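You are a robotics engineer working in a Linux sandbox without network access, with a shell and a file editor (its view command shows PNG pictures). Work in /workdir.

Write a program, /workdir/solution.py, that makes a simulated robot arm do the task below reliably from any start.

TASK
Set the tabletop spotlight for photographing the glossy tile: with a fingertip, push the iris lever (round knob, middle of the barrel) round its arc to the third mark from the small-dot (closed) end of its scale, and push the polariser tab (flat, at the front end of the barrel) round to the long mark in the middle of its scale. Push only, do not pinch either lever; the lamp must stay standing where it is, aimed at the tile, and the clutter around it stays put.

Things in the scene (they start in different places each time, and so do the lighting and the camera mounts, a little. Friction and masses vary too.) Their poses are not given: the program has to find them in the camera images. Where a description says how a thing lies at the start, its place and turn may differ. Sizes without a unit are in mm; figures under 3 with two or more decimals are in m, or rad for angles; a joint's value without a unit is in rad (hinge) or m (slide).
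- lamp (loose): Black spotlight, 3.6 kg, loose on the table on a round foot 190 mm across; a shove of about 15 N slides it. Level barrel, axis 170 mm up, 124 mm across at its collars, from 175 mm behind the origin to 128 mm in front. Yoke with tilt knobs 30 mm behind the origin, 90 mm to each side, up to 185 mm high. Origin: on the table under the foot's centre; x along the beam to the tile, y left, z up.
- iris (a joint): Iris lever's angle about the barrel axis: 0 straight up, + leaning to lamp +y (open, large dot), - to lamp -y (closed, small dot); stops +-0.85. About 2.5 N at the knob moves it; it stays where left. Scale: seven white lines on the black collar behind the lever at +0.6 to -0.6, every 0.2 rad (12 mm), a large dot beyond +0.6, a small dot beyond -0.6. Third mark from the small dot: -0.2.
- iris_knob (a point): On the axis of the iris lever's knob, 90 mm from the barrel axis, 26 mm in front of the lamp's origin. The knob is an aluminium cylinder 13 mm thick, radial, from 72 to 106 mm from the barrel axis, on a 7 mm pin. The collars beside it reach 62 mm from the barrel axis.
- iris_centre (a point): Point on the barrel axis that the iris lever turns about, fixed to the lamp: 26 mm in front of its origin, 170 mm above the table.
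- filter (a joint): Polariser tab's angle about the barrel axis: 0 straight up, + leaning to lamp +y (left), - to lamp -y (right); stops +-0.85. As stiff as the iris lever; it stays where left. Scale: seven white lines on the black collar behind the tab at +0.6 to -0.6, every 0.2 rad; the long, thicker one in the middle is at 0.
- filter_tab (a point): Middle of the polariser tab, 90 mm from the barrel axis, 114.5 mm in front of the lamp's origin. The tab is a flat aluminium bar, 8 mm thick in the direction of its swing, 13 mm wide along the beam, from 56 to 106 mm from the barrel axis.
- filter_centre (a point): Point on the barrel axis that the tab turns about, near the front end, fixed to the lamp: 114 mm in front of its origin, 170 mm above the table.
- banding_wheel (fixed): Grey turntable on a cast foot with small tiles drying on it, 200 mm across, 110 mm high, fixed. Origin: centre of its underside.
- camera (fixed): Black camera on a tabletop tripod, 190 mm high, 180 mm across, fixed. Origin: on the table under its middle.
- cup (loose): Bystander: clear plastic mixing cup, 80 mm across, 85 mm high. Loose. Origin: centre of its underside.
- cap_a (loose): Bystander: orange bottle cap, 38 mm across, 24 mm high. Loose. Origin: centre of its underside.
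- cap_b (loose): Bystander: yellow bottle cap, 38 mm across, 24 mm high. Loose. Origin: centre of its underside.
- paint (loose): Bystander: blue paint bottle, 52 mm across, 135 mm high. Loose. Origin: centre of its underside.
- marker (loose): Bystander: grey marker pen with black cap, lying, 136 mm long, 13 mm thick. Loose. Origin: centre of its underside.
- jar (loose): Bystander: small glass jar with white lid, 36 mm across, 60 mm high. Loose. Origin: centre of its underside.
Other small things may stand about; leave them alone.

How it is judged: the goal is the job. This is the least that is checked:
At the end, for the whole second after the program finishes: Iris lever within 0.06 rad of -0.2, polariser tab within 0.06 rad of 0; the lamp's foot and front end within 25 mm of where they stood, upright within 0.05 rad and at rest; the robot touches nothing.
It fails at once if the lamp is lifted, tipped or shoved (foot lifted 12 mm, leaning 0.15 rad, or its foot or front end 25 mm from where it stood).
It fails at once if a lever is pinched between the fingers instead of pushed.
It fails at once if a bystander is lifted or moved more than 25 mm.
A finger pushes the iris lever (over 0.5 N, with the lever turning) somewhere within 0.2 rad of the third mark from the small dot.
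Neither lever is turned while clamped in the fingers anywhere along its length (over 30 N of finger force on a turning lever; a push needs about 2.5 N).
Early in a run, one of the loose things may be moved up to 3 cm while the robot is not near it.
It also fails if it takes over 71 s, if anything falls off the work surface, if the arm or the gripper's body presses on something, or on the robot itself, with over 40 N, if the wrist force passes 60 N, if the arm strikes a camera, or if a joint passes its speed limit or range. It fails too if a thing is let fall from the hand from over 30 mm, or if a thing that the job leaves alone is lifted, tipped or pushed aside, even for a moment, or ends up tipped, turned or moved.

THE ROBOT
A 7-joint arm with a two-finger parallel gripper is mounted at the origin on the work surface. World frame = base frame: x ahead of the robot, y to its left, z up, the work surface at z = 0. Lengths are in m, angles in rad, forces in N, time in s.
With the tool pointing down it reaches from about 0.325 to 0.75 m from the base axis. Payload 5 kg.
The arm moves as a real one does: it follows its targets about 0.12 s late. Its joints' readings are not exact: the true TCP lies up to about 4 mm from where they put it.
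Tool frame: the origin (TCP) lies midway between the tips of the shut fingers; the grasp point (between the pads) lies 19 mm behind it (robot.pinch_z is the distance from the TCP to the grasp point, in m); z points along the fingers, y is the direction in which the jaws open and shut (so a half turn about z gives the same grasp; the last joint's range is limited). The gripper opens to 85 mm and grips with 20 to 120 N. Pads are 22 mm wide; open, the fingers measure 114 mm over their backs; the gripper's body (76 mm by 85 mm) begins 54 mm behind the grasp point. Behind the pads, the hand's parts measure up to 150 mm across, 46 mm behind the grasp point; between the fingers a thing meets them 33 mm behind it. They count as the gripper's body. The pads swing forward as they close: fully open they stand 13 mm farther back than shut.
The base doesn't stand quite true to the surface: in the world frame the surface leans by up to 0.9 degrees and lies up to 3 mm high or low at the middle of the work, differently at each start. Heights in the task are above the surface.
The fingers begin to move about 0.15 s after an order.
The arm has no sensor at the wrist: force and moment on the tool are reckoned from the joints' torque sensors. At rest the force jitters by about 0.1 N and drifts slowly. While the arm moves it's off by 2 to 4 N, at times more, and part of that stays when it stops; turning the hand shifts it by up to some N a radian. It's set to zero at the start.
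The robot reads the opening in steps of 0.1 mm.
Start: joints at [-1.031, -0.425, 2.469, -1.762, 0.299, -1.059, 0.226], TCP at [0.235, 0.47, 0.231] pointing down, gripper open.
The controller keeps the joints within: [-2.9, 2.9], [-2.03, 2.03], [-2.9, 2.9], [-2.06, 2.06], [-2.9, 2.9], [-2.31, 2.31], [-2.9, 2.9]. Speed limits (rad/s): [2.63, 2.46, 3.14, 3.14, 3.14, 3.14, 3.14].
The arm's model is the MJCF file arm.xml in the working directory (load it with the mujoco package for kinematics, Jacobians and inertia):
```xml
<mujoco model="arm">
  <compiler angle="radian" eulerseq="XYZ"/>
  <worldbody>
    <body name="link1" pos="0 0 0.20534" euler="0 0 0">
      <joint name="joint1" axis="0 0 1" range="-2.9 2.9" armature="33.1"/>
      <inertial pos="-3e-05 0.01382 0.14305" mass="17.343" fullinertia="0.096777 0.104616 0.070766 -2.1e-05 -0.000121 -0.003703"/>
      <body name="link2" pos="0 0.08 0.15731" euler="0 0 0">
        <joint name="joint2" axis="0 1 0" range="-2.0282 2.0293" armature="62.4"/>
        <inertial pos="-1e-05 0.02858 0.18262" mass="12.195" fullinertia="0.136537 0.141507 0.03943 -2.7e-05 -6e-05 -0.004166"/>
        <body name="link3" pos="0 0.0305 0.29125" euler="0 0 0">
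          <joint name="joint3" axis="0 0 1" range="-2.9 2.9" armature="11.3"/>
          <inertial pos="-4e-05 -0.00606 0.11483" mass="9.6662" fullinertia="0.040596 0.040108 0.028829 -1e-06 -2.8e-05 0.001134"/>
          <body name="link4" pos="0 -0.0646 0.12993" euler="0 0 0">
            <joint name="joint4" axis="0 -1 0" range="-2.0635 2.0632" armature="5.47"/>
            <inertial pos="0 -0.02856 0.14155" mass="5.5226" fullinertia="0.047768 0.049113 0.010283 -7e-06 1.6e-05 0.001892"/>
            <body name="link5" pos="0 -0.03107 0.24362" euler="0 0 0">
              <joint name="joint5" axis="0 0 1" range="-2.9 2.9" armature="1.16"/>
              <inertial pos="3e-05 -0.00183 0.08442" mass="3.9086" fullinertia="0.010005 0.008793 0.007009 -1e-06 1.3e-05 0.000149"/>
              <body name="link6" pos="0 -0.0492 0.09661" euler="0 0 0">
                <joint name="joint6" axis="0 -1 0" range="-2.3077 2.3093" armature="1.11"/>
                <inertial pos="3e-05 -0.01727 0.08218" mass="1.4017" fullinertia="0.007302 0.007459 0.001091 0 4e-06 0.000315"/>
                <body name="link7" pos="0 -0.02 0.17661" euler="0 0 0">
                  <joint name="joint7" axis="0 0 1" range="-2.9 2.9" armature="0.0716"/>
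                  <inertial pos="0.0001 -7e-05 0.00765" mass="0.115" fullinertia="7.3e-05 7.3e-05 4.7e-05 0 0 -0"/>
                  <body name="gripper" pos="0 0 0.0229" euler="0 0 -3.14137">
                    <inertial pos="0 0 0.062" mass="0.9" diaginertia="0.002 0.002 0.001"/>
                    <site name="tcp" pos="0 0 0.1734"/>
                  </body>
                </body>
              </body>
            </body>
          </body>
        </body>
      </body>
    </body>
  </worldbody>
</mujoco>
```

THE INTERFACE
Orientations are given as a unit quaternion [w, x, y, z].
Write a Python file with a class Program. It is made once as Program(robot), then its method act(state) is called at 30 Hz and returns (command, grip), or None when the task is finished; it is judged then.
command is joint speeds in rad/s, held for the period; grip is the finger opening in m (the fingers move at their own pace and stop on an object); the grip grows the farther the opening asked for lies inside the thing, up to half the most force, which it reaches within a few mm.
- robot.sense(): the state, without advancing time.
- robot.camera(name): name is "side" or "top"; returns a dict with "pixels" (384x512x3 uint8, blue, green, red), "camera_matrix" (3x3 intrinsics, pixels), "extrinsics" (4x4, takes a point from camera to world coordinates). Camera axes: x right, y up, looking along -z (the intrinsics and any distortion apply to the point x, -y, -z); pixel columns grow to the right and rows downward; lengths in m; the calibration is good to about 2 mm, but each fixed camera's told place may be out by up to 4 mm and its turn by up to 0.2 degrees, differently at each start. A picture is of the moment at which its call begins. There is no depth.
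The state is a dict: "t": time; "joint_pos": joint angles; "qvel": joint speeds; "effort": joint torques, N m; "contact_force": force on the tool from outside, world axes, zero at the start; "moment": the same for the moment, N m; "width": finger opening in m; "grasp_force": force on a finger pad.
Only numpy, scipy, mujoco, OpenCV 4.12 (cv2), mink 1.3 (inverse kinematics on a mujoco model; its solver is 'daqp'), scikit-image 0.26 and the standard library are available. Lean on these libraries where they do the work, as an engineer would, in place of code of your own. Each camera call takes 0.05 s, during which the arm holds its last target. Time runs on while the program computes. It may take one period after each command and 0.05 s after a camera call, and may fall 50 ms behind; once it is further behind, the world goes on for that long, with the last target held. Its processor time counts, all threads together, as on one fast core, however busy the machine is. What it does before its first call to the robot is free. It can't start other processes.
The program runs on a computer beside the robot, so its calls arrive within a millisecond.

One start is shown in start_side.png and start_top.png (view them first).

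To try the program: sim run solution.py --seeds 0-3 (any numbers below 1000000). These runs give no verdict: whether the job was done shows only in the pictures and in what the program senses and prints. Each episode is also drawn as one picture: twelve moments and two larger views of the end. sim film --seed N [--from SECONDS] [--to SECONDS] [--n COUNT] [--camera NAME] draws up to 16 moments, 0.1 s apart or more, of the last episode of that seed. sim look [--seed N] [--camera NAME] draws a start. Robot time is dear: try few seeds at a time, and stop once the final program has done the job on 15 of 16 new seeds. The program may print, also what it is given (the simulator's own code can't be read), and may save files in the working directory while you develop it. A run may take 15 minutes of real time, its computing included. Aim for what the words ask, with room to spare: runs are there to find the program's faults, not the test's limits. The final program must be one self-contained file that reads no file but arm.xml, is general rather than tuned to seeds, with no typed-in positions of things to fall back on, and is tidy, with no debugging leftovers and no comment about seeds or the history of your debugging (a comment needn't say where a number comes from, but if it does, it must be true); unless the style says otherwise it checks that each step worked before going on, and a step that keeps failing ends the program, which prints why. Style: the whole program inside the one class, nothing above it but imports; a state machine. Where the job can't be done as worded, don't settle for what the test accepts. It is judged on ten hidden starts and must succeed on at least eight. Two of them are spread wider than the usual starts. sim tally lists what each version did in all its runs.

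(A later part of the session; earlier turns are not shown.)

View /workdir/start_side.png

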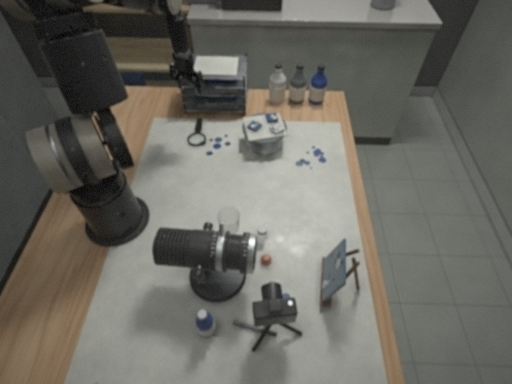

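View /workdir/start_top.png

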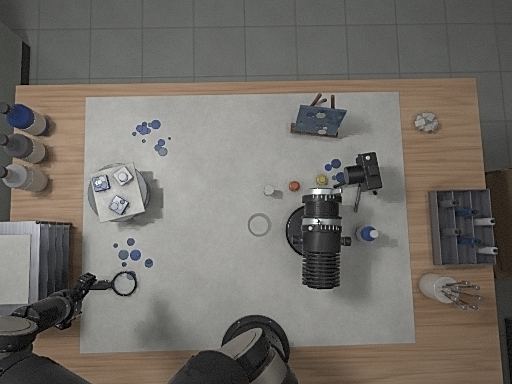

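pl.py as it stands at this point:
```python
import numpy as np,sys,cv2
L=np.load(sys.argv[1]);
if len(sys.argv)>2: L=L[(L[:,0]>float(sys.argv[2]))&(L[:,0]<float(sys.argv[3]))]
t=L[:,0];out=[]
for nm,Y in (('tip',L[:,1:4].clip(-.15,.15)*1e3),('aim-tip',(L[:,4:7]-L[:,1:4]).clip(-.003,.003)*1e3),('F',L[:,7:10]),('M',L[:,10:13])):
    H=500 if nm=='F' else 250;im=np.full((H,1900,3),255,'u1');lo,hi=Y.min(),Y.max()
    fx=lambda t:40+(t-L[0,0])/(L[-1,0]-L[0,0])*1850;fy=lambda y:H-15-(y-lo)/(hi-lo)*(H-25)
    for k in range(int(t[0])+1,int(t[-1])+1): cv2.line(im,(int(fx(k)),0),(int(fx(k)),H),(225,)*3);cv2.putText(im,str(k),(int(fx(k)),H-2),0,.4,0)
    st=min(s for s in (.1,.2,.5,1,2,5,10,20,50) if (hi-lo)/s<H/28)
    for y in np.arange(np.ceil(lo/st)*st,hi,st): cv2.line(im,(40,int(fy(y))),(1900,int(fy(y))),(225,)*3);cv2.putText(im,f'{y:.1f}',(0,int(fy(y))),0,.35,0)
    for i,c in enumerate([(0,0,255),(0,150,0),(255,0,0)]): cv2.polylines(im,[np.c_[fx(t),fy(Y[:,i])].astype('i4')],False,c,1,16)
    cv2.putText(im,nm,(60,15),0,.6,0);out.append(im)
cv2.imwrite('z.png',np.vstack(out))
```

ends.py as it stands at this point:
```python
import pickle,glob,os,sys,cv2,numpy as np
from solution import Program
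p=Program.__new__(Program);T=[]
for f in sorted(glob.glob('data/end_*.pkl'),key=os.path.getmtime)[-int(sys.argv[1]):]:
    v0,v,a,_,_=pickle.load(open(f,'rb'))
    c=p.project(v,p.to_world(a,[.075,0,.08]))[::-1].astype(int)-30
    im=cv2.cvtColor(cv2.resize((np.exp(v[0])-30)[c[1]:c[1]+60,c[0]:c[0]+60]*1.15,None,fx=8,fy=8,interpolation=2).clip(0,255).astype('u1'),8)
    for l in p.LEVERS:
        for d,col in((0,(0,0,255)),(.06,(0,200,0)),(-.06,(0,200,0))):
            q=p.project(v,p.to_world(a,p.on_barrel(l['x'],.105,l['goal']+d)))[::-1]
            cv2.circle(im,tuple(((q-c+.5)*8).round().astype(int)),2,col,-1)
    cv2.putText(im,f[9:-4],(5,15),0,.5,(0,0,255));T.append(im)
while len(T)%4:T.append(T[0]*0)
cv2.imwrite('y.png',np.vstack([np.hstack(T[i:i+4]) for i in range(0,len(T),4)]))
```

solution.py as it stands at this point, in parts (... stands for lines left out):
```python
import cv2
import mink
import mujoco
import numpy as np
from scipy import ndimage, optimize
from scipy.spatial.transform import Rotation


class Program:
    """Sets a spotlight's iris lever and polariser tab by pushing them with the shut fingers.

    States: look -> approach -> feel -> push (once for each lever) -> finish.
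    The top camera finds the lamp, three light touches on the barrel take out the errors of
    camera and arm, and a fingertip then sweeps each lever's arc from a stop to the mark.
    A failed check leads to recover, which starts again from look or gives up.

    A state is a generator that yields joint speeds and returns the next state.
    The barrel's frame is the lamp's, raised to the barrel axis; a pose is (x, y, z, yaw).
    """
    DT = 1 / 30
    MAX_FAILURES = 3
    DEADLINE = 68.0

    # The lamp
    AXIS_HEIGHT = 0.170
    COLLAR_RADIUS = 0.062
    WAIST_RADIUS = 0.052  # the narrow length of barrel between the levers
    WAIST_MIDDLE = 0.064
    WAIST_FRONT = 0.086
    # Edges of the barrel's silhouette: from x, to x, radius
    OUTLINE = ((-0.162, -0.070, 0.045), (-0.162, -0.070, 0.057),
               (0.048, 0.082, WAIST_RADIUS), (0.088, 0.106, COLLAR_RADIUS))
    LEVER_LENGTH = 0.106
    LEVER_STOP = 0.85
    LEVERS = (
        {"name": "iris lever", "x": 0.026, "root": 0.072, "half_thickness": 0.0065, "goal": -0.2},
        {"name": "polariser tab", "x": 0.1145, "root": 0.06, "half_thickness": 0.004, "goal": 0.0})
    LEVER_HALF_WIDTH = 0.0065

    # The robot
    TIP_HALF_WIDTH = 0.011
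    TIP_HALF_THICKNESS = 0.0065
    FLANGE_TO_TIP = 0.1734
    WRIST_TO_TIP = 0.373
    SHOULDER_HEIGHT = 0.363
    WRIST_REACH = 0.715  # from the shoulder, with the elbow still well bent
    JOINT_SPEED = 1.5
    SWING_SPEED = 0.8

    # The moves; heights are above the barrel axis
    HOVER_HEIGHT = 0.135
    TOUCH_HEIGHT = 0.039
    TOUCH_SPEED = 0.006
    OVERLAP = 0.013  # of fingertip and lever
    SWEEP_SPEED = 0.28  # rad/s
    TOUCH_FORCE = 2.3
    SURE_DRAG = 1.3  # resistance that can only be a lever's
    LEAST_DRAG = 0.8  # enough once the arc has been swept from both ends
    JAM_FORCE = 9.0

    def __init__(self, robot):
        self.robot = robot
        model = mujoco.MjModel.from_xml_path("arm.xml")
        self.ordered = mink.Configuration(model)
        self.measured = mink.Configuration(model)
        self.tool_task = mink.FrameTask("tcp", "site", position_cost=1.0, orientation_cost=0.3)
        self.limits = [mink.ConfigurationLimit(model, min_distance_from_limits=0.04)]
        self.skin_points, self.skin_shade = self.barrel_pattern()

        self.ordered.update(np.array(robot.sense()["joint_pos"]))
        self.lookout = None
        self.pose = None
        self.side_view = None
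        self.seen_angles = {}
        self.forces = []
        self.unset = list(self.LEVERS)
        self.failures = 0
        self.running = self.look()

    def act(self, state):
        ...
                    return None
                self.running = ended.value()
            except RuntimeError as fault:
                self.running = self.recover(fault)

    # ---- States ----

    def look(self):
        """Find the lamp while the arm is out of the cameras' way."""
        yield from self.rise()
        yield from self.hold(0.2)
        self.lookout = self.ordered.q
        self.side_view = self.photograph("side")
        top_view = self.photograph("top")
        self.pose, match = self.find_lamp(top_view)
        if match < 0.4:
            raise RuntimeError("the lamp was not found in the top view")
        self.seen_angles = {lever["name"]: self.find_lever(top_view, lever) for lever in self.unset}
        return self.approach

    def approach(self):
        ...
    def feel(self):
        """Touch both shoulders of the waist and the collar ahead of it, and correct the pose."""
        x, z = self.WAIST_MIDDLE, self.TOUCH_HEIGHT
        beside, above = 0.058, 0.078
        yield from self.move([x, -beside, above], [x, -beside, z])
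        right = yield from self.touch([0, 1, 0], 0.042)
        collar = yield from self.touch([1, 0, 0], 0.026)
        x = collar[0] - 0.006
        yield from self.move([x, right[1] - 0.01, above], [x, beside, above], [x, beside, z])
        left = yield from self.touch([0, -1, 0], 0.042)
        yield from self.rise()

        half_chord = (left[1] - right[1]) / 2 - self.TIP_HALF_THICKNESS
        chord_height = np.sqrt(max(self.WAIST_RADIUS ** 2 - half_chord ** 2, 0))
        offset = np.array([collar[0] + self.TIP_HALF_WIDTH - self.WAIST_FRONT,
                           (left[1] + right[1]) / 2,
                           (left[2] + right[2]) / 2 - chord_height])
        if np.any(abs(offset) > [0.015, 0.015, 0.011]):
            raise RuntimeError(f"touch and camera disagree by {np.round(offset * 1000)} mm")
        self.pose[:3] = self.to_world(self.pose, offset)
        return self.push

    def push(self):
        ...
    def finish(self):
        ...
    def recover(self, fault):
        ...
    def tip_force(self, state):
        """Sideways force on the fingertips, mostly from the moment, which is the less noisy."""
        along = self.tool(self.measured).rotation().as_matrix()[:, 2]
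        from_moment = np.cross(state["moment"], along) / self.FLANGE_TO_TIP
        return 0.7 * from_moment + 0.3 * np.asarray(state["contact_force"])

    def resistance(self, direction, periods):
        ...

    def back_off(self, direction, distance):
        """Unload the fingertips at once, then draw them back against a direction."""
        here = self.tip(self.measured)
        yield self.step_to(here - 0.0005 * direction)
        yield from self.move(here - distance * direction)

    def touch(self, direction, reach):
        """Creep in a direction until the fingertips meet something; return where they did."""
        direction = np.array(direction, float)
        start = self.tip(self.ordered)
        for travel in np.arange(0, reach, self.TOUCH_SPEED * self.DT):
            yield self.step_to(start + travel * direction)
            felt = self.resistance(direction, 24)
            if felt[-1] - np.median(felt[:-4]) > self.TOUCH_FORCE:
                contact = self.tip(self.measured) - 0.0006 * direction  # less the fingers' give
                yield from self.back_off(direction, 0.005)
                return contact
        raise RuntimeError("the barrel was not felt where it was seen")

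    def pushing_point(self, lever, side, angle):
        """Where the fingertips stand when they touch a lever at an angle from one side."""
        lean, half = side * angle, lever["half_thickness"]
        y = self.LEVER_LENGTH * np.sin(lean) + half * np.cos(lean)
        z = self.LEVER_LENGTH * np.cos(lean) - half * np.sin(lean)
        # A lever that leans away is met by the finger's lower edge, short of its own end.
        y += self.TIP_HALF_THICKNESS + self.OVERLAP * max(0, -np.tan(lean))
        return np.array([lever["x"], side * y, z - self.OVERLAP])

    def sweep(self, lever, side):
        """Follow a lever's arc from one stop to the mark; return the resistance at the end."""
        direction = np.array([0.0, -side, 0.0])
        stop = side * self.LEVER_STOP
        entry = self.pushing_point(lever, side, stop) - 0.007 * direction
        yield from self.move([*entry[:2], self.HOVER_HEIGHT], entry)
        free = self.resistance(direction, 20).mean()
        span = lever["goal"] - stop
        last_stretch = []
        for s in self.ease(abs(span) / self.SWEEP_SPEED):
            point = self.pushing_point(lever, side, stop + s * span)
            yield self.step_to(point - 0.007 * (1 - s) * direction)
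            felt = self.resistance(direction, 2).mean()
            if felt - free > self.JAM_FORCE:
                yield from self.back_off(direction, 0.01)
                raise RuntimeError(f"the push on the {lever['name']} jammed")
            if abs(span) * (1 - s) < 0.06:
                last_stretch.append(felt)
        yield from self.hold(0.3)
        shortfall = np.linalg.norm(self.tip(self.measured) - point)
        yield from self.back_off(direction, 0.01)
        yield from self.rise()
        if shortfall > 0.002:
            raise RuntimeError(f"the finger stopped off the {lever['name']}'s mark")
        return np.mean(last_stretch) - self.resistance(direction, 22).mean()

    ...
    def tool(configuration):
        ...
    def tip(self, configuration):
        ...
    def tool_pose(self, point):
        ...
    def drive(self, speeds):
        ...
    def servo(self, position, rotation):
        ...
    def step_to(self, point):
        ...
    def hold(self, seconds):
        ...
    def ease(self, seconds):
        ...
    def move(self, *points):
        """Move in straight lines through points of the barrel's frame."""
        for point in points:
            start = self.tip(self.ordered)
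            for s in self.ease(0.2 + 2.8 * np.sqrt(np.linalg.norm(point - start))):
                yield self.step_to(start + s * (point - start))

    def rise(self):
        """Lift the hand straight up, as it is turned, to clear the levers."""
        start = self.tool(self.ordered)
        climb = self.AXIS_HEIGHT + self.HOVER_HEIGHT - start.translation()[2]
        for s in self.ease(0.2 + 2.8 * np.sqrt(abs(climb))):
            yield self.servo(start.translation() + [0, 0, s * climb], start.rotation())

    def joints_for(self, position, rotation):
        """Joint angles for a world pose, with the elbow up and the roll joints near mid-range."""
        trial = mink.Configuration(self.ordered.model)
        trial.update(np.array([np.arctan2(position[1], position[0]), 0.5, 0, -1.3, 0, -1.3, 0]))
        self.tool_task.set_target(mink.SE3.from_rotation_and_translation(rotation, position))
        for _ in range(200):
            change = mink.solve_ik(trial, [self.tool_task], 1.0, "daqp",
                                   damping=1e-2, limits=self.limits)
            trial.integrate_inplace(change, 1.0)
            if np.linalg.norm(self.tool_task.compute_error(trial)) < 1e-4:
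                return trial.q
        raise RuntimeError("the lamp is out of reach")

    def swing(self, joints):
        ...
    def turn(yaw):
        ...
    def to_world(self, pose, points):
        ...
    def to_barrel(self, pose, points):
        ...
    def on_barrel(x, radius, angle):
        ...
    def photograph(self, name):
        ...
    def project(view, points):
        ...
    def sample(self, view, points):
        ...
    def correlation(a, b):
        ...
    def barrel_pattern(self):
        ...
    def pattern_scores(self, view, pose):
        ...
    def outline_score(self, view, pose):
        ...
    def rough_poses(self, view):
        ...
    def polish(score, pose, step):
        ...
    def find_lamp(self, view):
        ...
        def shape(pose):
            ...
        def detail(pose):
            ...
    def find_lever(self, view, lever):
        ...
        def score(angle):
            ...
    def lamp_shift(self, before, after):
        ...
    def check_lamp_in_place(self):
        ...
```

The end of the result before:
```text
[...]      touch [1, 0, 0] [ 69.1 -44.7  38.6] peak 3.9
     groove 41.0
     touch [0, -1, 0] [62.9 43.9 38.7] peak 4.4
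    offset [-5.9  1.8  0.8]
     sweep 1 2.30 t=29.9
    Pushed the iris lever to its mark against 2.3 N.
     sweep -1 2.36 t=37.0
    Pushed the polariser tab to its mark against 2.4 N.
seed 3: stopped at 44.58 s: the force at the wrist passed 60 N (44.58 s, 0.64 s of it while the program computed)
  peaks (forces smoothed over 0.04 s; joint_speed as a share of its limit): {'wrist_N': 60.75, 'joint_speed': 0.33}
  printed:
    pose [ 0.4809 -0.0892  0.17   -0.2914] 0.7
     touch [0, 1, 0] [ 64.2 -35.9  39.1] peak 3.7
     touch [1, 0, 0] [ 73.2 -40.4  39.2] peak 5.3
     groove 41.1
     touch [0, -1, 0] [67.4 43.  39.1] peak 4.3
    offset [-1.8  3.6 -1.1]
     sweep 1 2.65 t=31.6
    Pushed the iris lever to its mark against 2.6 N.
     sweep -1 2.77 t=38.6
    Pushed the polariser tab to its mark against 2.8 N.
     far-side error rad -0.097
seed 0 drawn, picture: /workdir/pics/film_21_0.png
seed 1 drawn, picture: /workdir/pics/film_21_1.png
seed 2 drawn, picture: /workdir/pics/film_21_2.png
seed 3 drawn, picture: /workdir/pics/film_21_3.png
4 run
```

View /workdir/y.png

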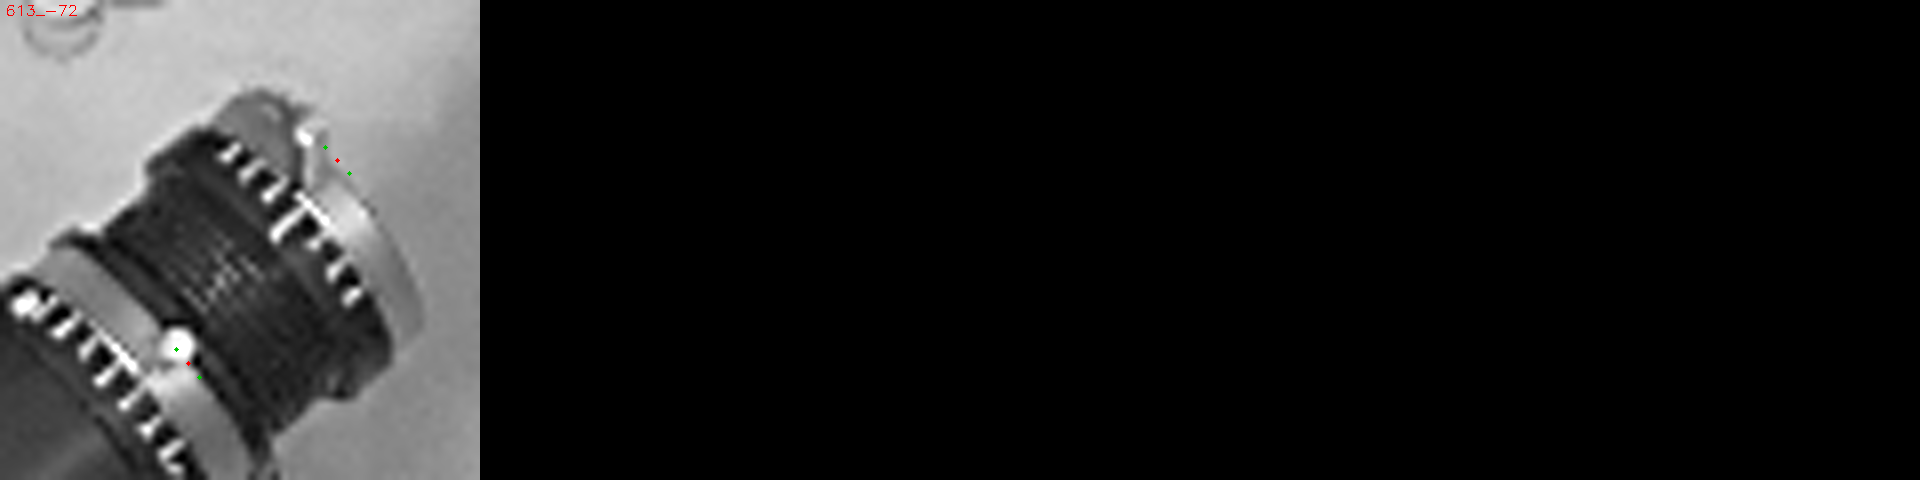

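```bash
cd /workdir; python3 pl.py data/log_613_-72.npy 22 62; python3 -c "
import numpy as np
np.set_printoptions(precision=2,suppress=True,linewidth=200)
L=np.load('data/log_613_-72.npy');t=L[:,0]
m=(t>6)&(t<13);X=np.c_[L[m,20:23],L[m,10:13]/.1734]
print(X.std(0),L[m,7:10].std(0));print(np.corrcoef(X.T));print(np.sqrt(np.linalg.eigvalsh(np.cov(X.T))),L[m,13:20].mean(0))"
```

View /workdir/z.png

```text
[0.83 1.02 0.87 1.   0.84 0.24] [0.83 1.   0.26]
[[ 1.   -0.09  0.16 -0.05 -0.99 -0.91]
 [-0.09  1.   -0.05  0.97  0.1   0.4 ]
 [ 0.16 -0.05  1.    0.16 -0.24 -0.14]
 [-0.05  0.97  0.16  1.    0.04  0.37]
 [-0.99  0.1  -0.24  0.04  1.    0.9 ]
 [-0.91  0.4  -0.14  0.37  0.9   1.  ]]
[0.05 0.05 0.09 0.84 1.22 1.43] [-0.17  0.8  -0.01 -0.96  0.   -1.38  0.69]
```

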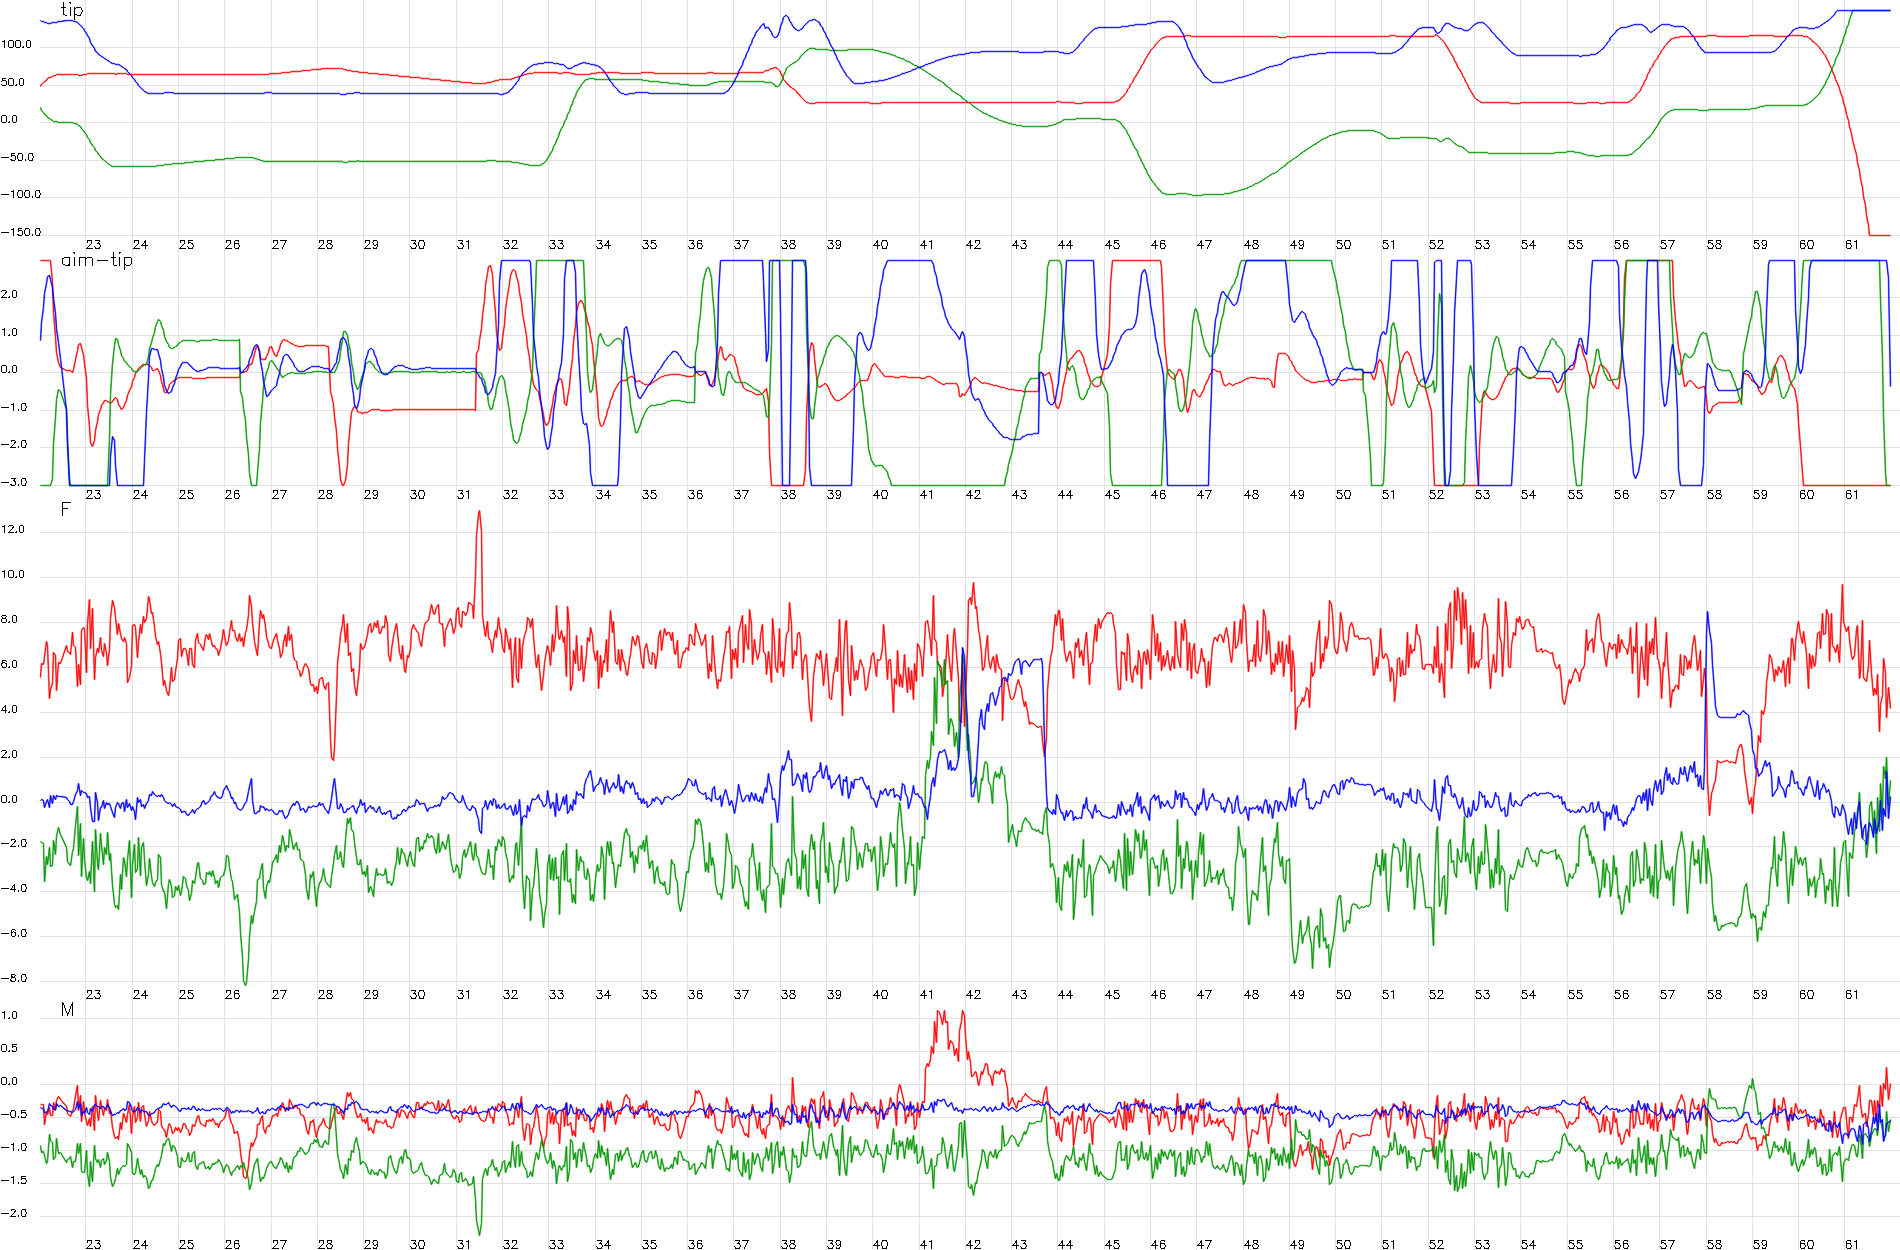

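```bash
cd /workdir; cat > e2.txt <<'E'

Dev=Program
class Program(Dev):
    TOUCH_FORCE=4.0
    TOUCH_SPEED=.005
    E=[]
    def act(s,st):
        s.E.append(np.r_[st['t'],st['joint_pos'],st['qvel'],st['effort'],st['contact_force'],st['moment']])
        c=super().act(st)
        if len(s.E)%30==0: np.save('data/eff.npy',s.E)
        return c
    def tip_force(s,st): return np.array(st['contact_force'])
    def tool_pose(s,p):
        a,r=super().tool_pose(p); return a, r@mink.SO3.from_z_radians(np.pi/2)
    def feel(s):
        yield from s.move([.152,0,.135],[.152,0,.034])
        for z in (.034,.040,.044,.047,.050,.052,.054,.056,.058,.060):
            x=s.tip(s.ordered)[0]
            yield from s.move([x,0,z])
            try: c=yield from Base.touch(s,[-1,0,0],x-.124); print((c*1e3).round(1))
            except RuntimeError: print('none',z); yield from s.move([.145,0,z]); break
        yield from s.rise()
        yield from s.swing(np.array([0,-.25,0,-.6,0,-1.22,0.])); yield from s.hold(.5)
        print(s.tool(s.measured).translation())
        pickle.dump((s.photograph('top'),s.tool(s.measured).as_matrix()),open('data/hand.pkl','wb'))
E
cat solution.py dev.txt e2.txt > e2.py; sim run e2.py --seeds 3
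cat > h.py <<'E'
import pickle,numpy as np,cv2,mujoco
from solution import Program
p=Program.__new__(Program);v,T=pickle.load(open('data/hand.pkl','rb'))
z,y=np.mgrid[-.1:.02:.000125,-.08:.08:.000125]
cv2.imwrite('y.png',((np.exp(p.sample(v,np.dstack([z*0,y,z])@T[:3,:3].T+T[:3,3]+[0,0,.011]))-30)*1.8).clip(0,255).astype('u1'))
E=np.load('data/eff.npy');m=mujoco.MjModel.from_xml_path('arm.xml');d=mujoco.MjData(m);L=np.zeros((len(E),13))
for e,l in zip(E,L):
    d.qpos[:]=e[1:8];mujoco.mj_forward(m,d);jp=np.zeros((3,7));mujoco.mj_jacSite(m,d,jp,None,0)
    l[0]=e[0];l[1:4]=d.site_xpos[0]-[.6,-.1,.2];l[4:7]=l[1:4]+jp@e[8:15]*.1;l[7:10]=np.linalg.lstsq(jp.T,d.qfrc_bias-e[15:22],rcond=None)[0].clip(-15,15);l[10:13]=e[22:25]
np.save('data/log2.npy',L)
E
python3 h.py; python3 pl.py data/log2.npy 6 30
```

View /workdir/y.png

View /workdir/z.png

```text
seed 3: ran (28.57 s, 0.67 s of it while the program computed)
  peaks (forces smoothed over 0.04 s; joint_speed as a share of its limit): {'wrist_N': 8.1, 'joint_speed': 0.34}
  printed:
    pose [ 0.4809 -0.0892  0.17   -0.2914] 0.7
    [138.5  -0.   34.2]
    [137.3  -0.   40.2]
    [131.5  -0.   44.2]
    [131.3  -0.   47.2]
    none 0.05
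    [ 0.38676546 -0.05454247  1.09000046]
    log 480_-89
seed 3 drawn, picture: /workdir/pics/film_22_3.png
1 run
```

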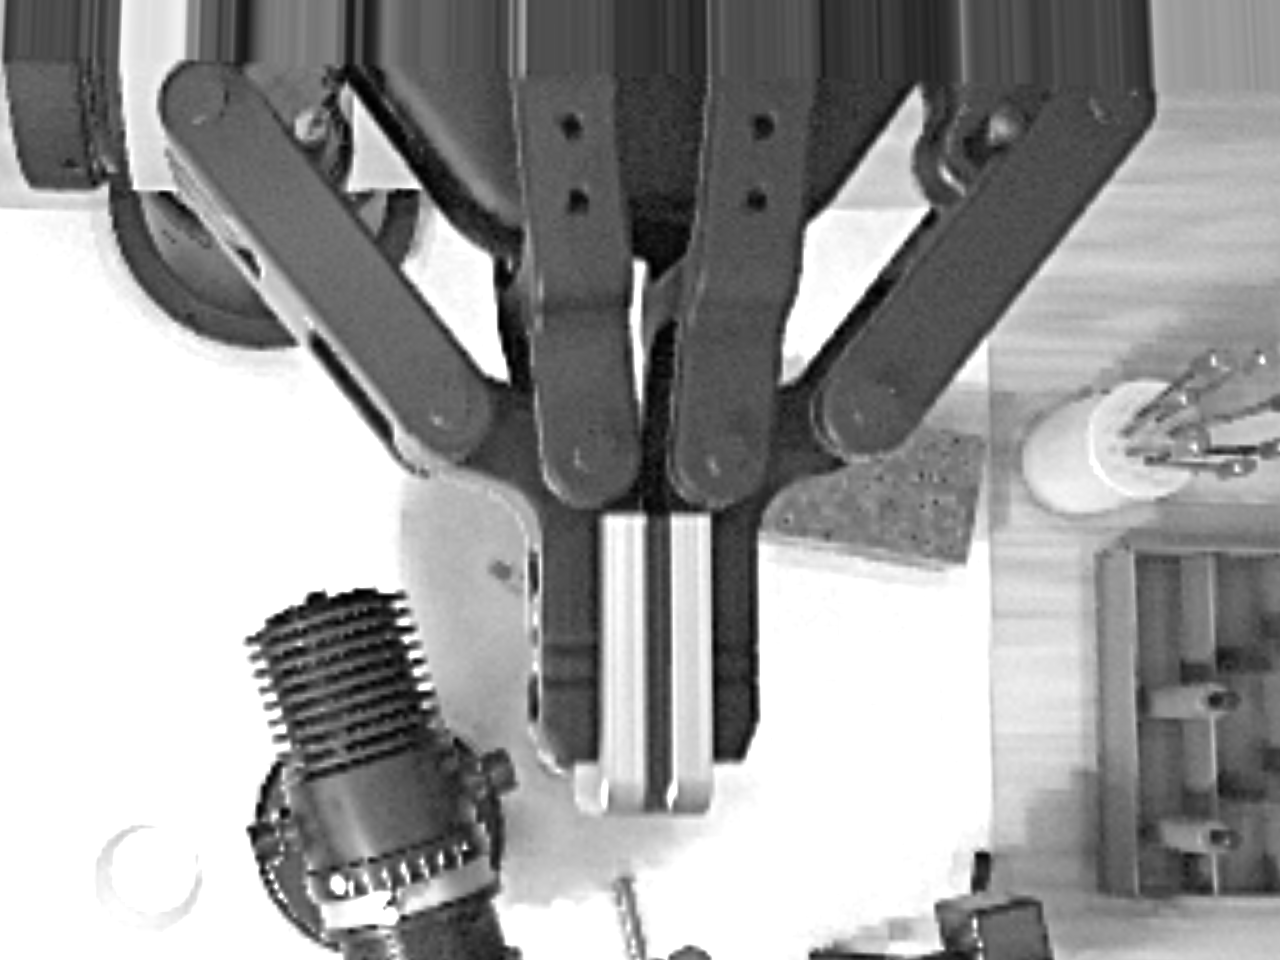

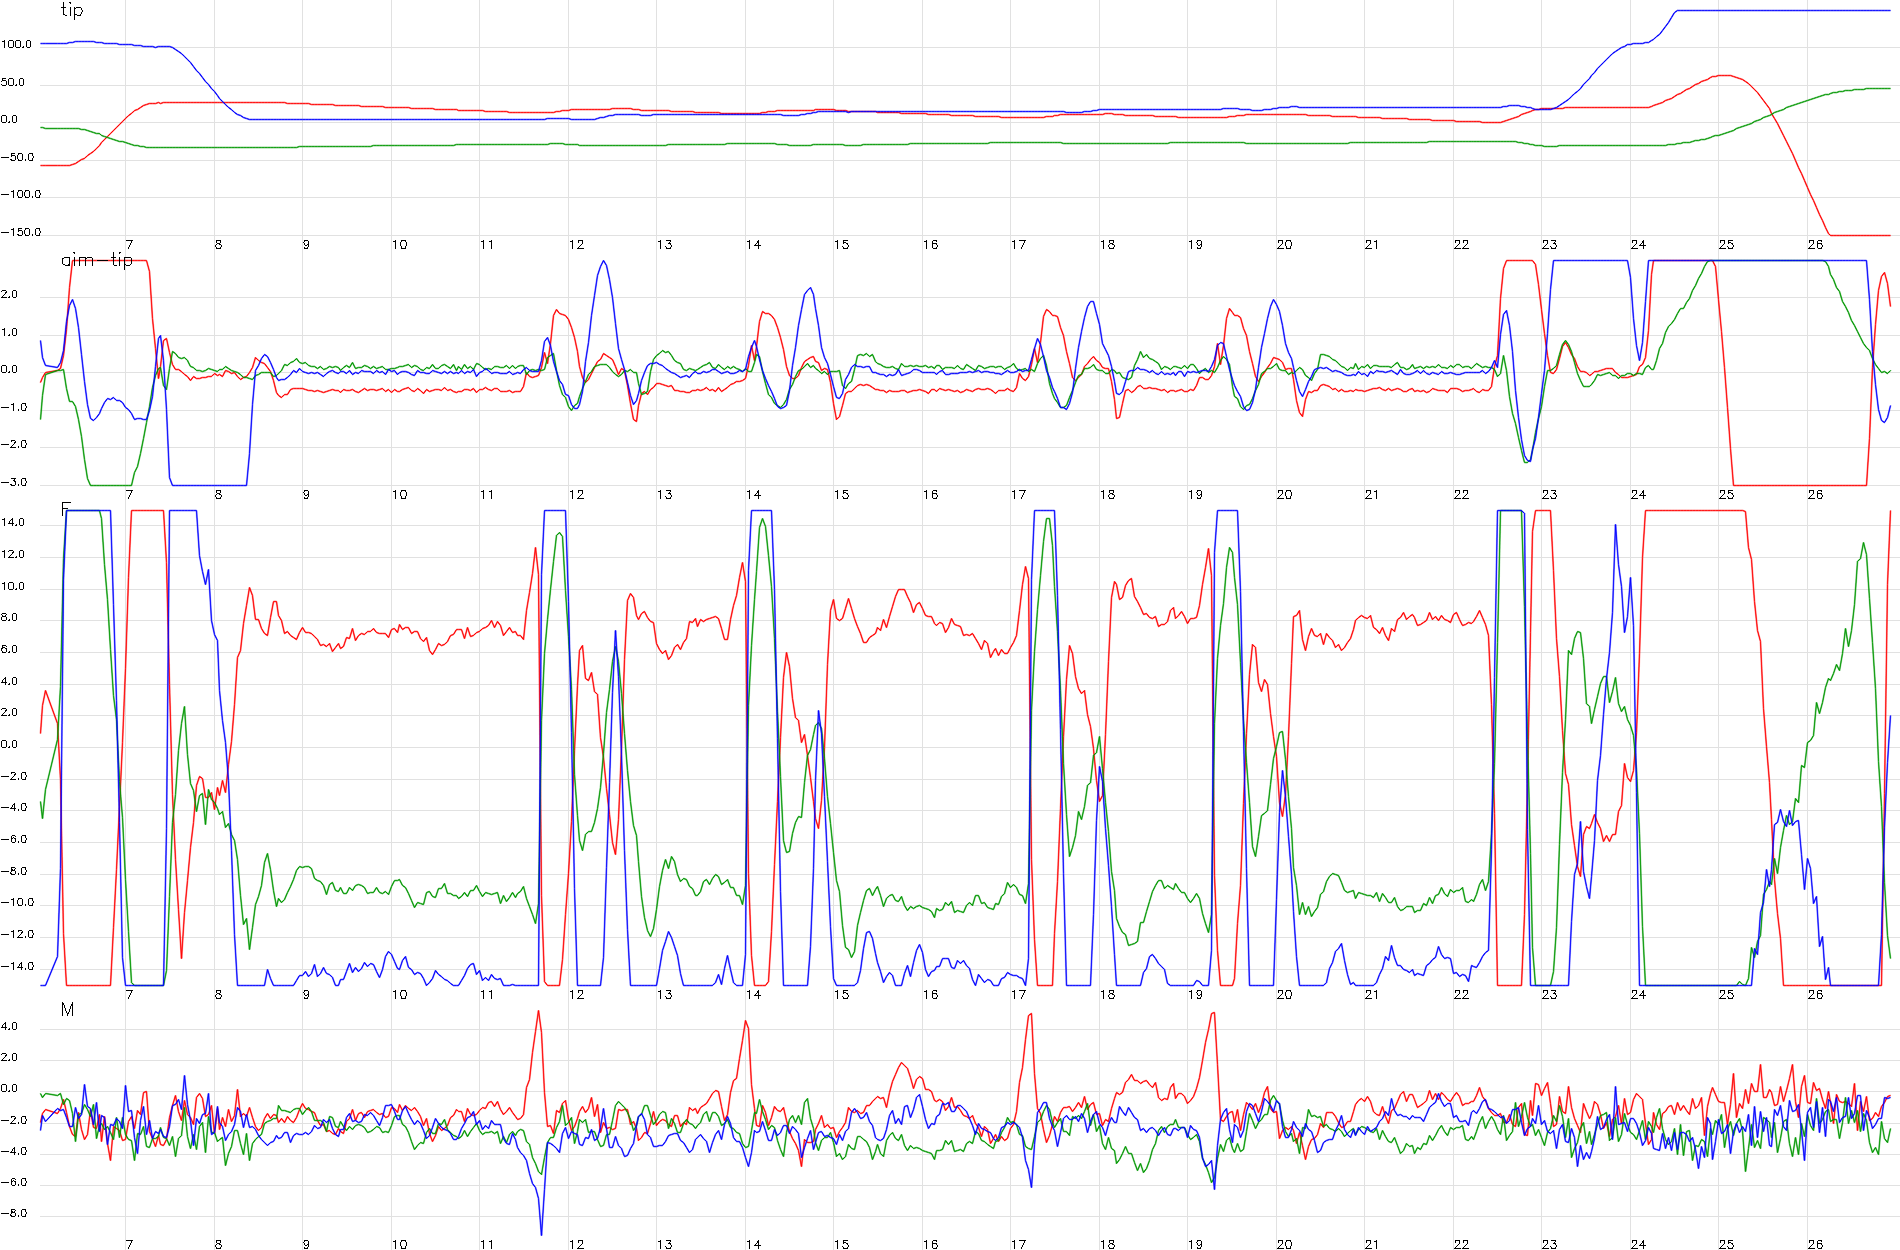

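```bash
cd /workdir; python3 - <<'E'
s=open('solution.py').read()
def rep(a,b,new):
    global s
    i=s.index(a);s=s[:i]+new+s[s.index(b,i):]
def sub(a,b):
    global s
    assert a in s,a; s=s.replace(a,b)
sub("    TIP_HALF_THICKNESS = 0.0065\n","""    TIP_HALF_THICKNESS = 0.0071
    BACK_HALF_THICKNESS = 0.0142  # over the flat backs of the fingers, which do the pushing
    BACK_START = 0.0115  # how far above the tip those flats begin
""")
sub("WAIST_FRONT = 0.086","WAIST_FRONT = 0.085");sub("OVERLAP = 0.013","OVERLAP = 0.021");sub("TOUCH_FORCE = 2.3","TOUCH_FORCE = 3.8");sub("SURE_DRAG = 1.3","SURE_DRAG = 1.5")
sub("TOUCH_HEIGHT = 0.039","TOUCH_HEIGHT = 0.038");sub("beside, above = 0.058","beside, above = 0.062");sub("0], 0.042)","0], 0.048)")
sub('''Sideways force on the fingertips, mostly from the moment, which is the less noisy.''','''Sideways force on the fingertips, averaged from the force and the moment readings.''')
sub('0.7 * from_moment + 0.3 * np.asarray(state["contact_force"])','(from_moment + state["contact_force"]) / 2')
rep("    def touch","    def pushing_point",'''    def touch(self, direction, reach):
        """Creep in a direction until something is felt twice in one place; return that place."""
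        direction = np.array(direction, float)
        start = self.tip(self.ordered)
        first_reading = len(self.forces) - 30
        travel, last_met = 0.0, np.inf
        while travel < reach:
            travel += self.TOUCH_SPEED * self.DT
            yield self.step_to(start + travel * direction)
            felt = self.resistance(direction, len(self.forces) - first_reading)
            if felt[-1] - np.median(felt) < self.TOUCH_FORCE:
                continue
            met = (self.tip(self.measured) - start) @ direction - self.TOUCH_GIVE
            if abs(met - last_met) < 0.0008:
                yield from self.back_off(direction, 0.005)
                return start + met * direction
            yield from self.back_off(direction, 0.003)
            yield from self.hold(0.1)
            travel, last_met = (self.tip(self.ordered) - start) @ direction, met
        raise RuntimeError("the barrel was not felt where it was seen")

''')
sub("    SURE_DRAG =","    TOUCH_GIVE = 0.0006  # how far the fingers yield to that force\n    SURE_DRAG =")
rep("        # A lever that leans","        return np.array([lever",'''        # A lever that leans away is met by the flat's lower edge, short of its own end.
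        y += self.BACK_HALF_THICKNESS + (self.OVERLAP - self.BACK_START) * max(0, -np.tan(lean))
''')
sub("        last_stretch = []\n        for s in self.ease(abs(span) / self.SWEEP_SPEED):","        progress = self.ease(abs(span) / self.SWEEP_SPEED)\n        for s in progress:")
sub('''            felt = self.resistance(direction, 2).mean()
            if felt - free >''','''            if self.resistance(direction, 2).mean() - free >''')
sub('''            if abs(span) * (1 - s) < 0.06:
                last_stretch.append(felt)
''','''        last_stretch = np.linspace(1 - 0.18 / abs(span), 1, 40)
        drag = np.interp(last_stretch, progress, self.resistance(direction, len(progress))).mean()
''')
sub("np.mean(last_stretch) - self.resistance(direction, 22)","drag - self.resistance(direction, 26)")
rep("    def rise","    def joints_for",'''    def rise(self):
        """Lift the fingertips above the levers if they are down among them."""
        x, y, z = self.tip(self.ordered)
        if z < self.HOVER_HEIGHT - 0.015:
            yield from self.move([x, y, self.HOVER_HEIGHT])

''')
sub('''        yield from self.rise()
        yield from self.hold(0.2)
        self.lookout = self.ordered.q
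''','''        yield from self.hold(0.2)
''')
sub("    def look(self):",'''    def ready(self):
        """Lift the hand straight up, above everything on the table, while the fingers shut."""
        start = self.tool(self.ordered)
        climb = self.AXIS_HEIGHT + self.HOVER_HEIGHT - start.translation()[2]
        for s in self.ease(1.0):
            yield self.servo(start.translation() + [0, 0, s * climb], start.rotation())
        self.lookout = self.ordered.q
        return self.look

    def look(self):''')
sub("self.running = self.look()","self.running = self.ready()");sub("States: look","States: ready -> look");sub("three light touches","light touches")
open('solution.py','w').write(s)
d=open('dev.txt').read()
d=d[:d.index("        if BACK")]+d[d.index("        yield from s.swing(s.lookout)"):]
open('dev.txt','w').write(d+"GROOVE=0\n")
E
cat solution.py dev.txt > dev.py; sim run dev.py --seeds 0-3; python3 ends.py 4; python3 pl.py data/log_613_-72.npy 5 42
```

View /workdir/y.png

View /workdir/z.png

```text
seed 0: ran (44.24 s, 1.11 s of it while the program computed)
  peaks (forces smoothed over 0.04 s; joint_speed as a share of its limit): {'wrist_N': 9.24, 'joint_speed': 0.33}
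  printed:
    pose [ 0.6132 -0.0723  0.17   -0.8696] 0.78
     touch [0, 1, 0] [ 64.  -48.2  38. ] peak 6.7
     touch [1, 0, 0] [ 71.8 -52.6  37.7] peak 5.9
     touch [0, -1, 0] [65.8 42.6 38. ] peak 4.6
    offset [-2.2 -2.8  2.8]
     sweep 1 3.09 t=30.8
    Pushed the iris lever to its mark against 3.1 N.
     sweep -1 3.07 t=38.0
    Pushed the polariser tab to its mark against 3.1 N.
    lamp moved [-0.1 -0.1  0.  -0. ]
    log 613_-72
seed 1: ran (52.44 s, 1.27 s of it while the program computed)
  peaks (forces smoothed over 0.04 s; joint_speed as a share of its limit): {'wrist_N': 8.19, 'joint_speed': 0.33}
  printed:
    pose [0.4208 0.2105 0.17   0.2983] 0.64
     touch [0, 1, 0] [ 64.  -48.8  38. ] peak 6.6
     touch [1, 0, 0] [ 75.2 -53.2  38.1] peak 7.6
     touch [0, -1, 0] [69.2 37.5 38. ] peak 6.1
    offset [ 1.2 -5.7  0.5]
     sweep -1 0.13 t=31.3
     sweep 1 2.51 t=39.0
    Pushed the iris lever to its mark against 2.5 N.
     sweep -1 3.52 t=46.2
    shift 0.0015
    Pushed the polariser tab to its mark against 3.5 N.
    lamp moved [-0.3  0.3  0.  12.6]
    log 420_210
seed 2: ran (44.58 s, 1.27 s of it while the program computed)
  peaks (forces smoothed over 0.04 s; joint_speed as a share of its limit): {'wrist_N': 7.51, 'joint_speed': 0.33}
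  printed:
    pose [ 0.4674 -0.0146  0.17    0.0599] 0.66
     touch [0, 1, 0] [ 64.  -41.1  38. ] peak 5.6
     touch [1, 0, 0] [ 69.1 -45.5  37.8] peak 5.1
     touch [0, -1, 0] [63.1 44.6 38. ] peak 5.3
    offset [-4.9  1.8  0.2]
     sweep 1 2.23 t=31.2
    Pushed the iris lever to its mark against 2.2 N.
     sweep -1 2.80 t=38.4
    Pushed the polariser tab to its mark against 2.8 N.
    lamp moved [ 0.1 -0.1  0.  -1.2]
    log 467_-14
seed 3: ran (46.21 s, 1.31 s of it while the program computed)
  peaks (forces smoothed over 0.04 s; joint_speed as a share of its limit): {'wrist_N': 8.12, 'joint_speed': 0.33}
  printed:
    pose [ 0.4808 -0.0892  0.17   -0.2914] 0.7
     touch [0, 1, 0] [ 64.  -36.6  38. ] peak 6.7
     touch [1, 0, 0] [ 73.3 -41.   38.3] peak 8.0
     touch [0, -1, 0] [67.3 44.2 38. ] peak 4.5
    offset [-0.7  3.8 -1.9]
     sweep 1 2.77 t=32.8
    Pushed the iris lever to its mark against 2.8 N.
     sweep -1 3.53 t=40.0
    Pushed the polariser tab to its mark against 3.5 N.
    lamp moved [-0.1  0.3  0.   7.2]
    log 480_-89
seed 0 drawn, picture: /workdir/pics/film_26_0.png
seed 1 drawn, picture: /workdir/pics/film_26_1.png
seed 2 drawn, picture: /workdir/pics/film_26_2.png
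seed 3 drawn, picture: /workdir/pics/film_26_3.png
4 run
```

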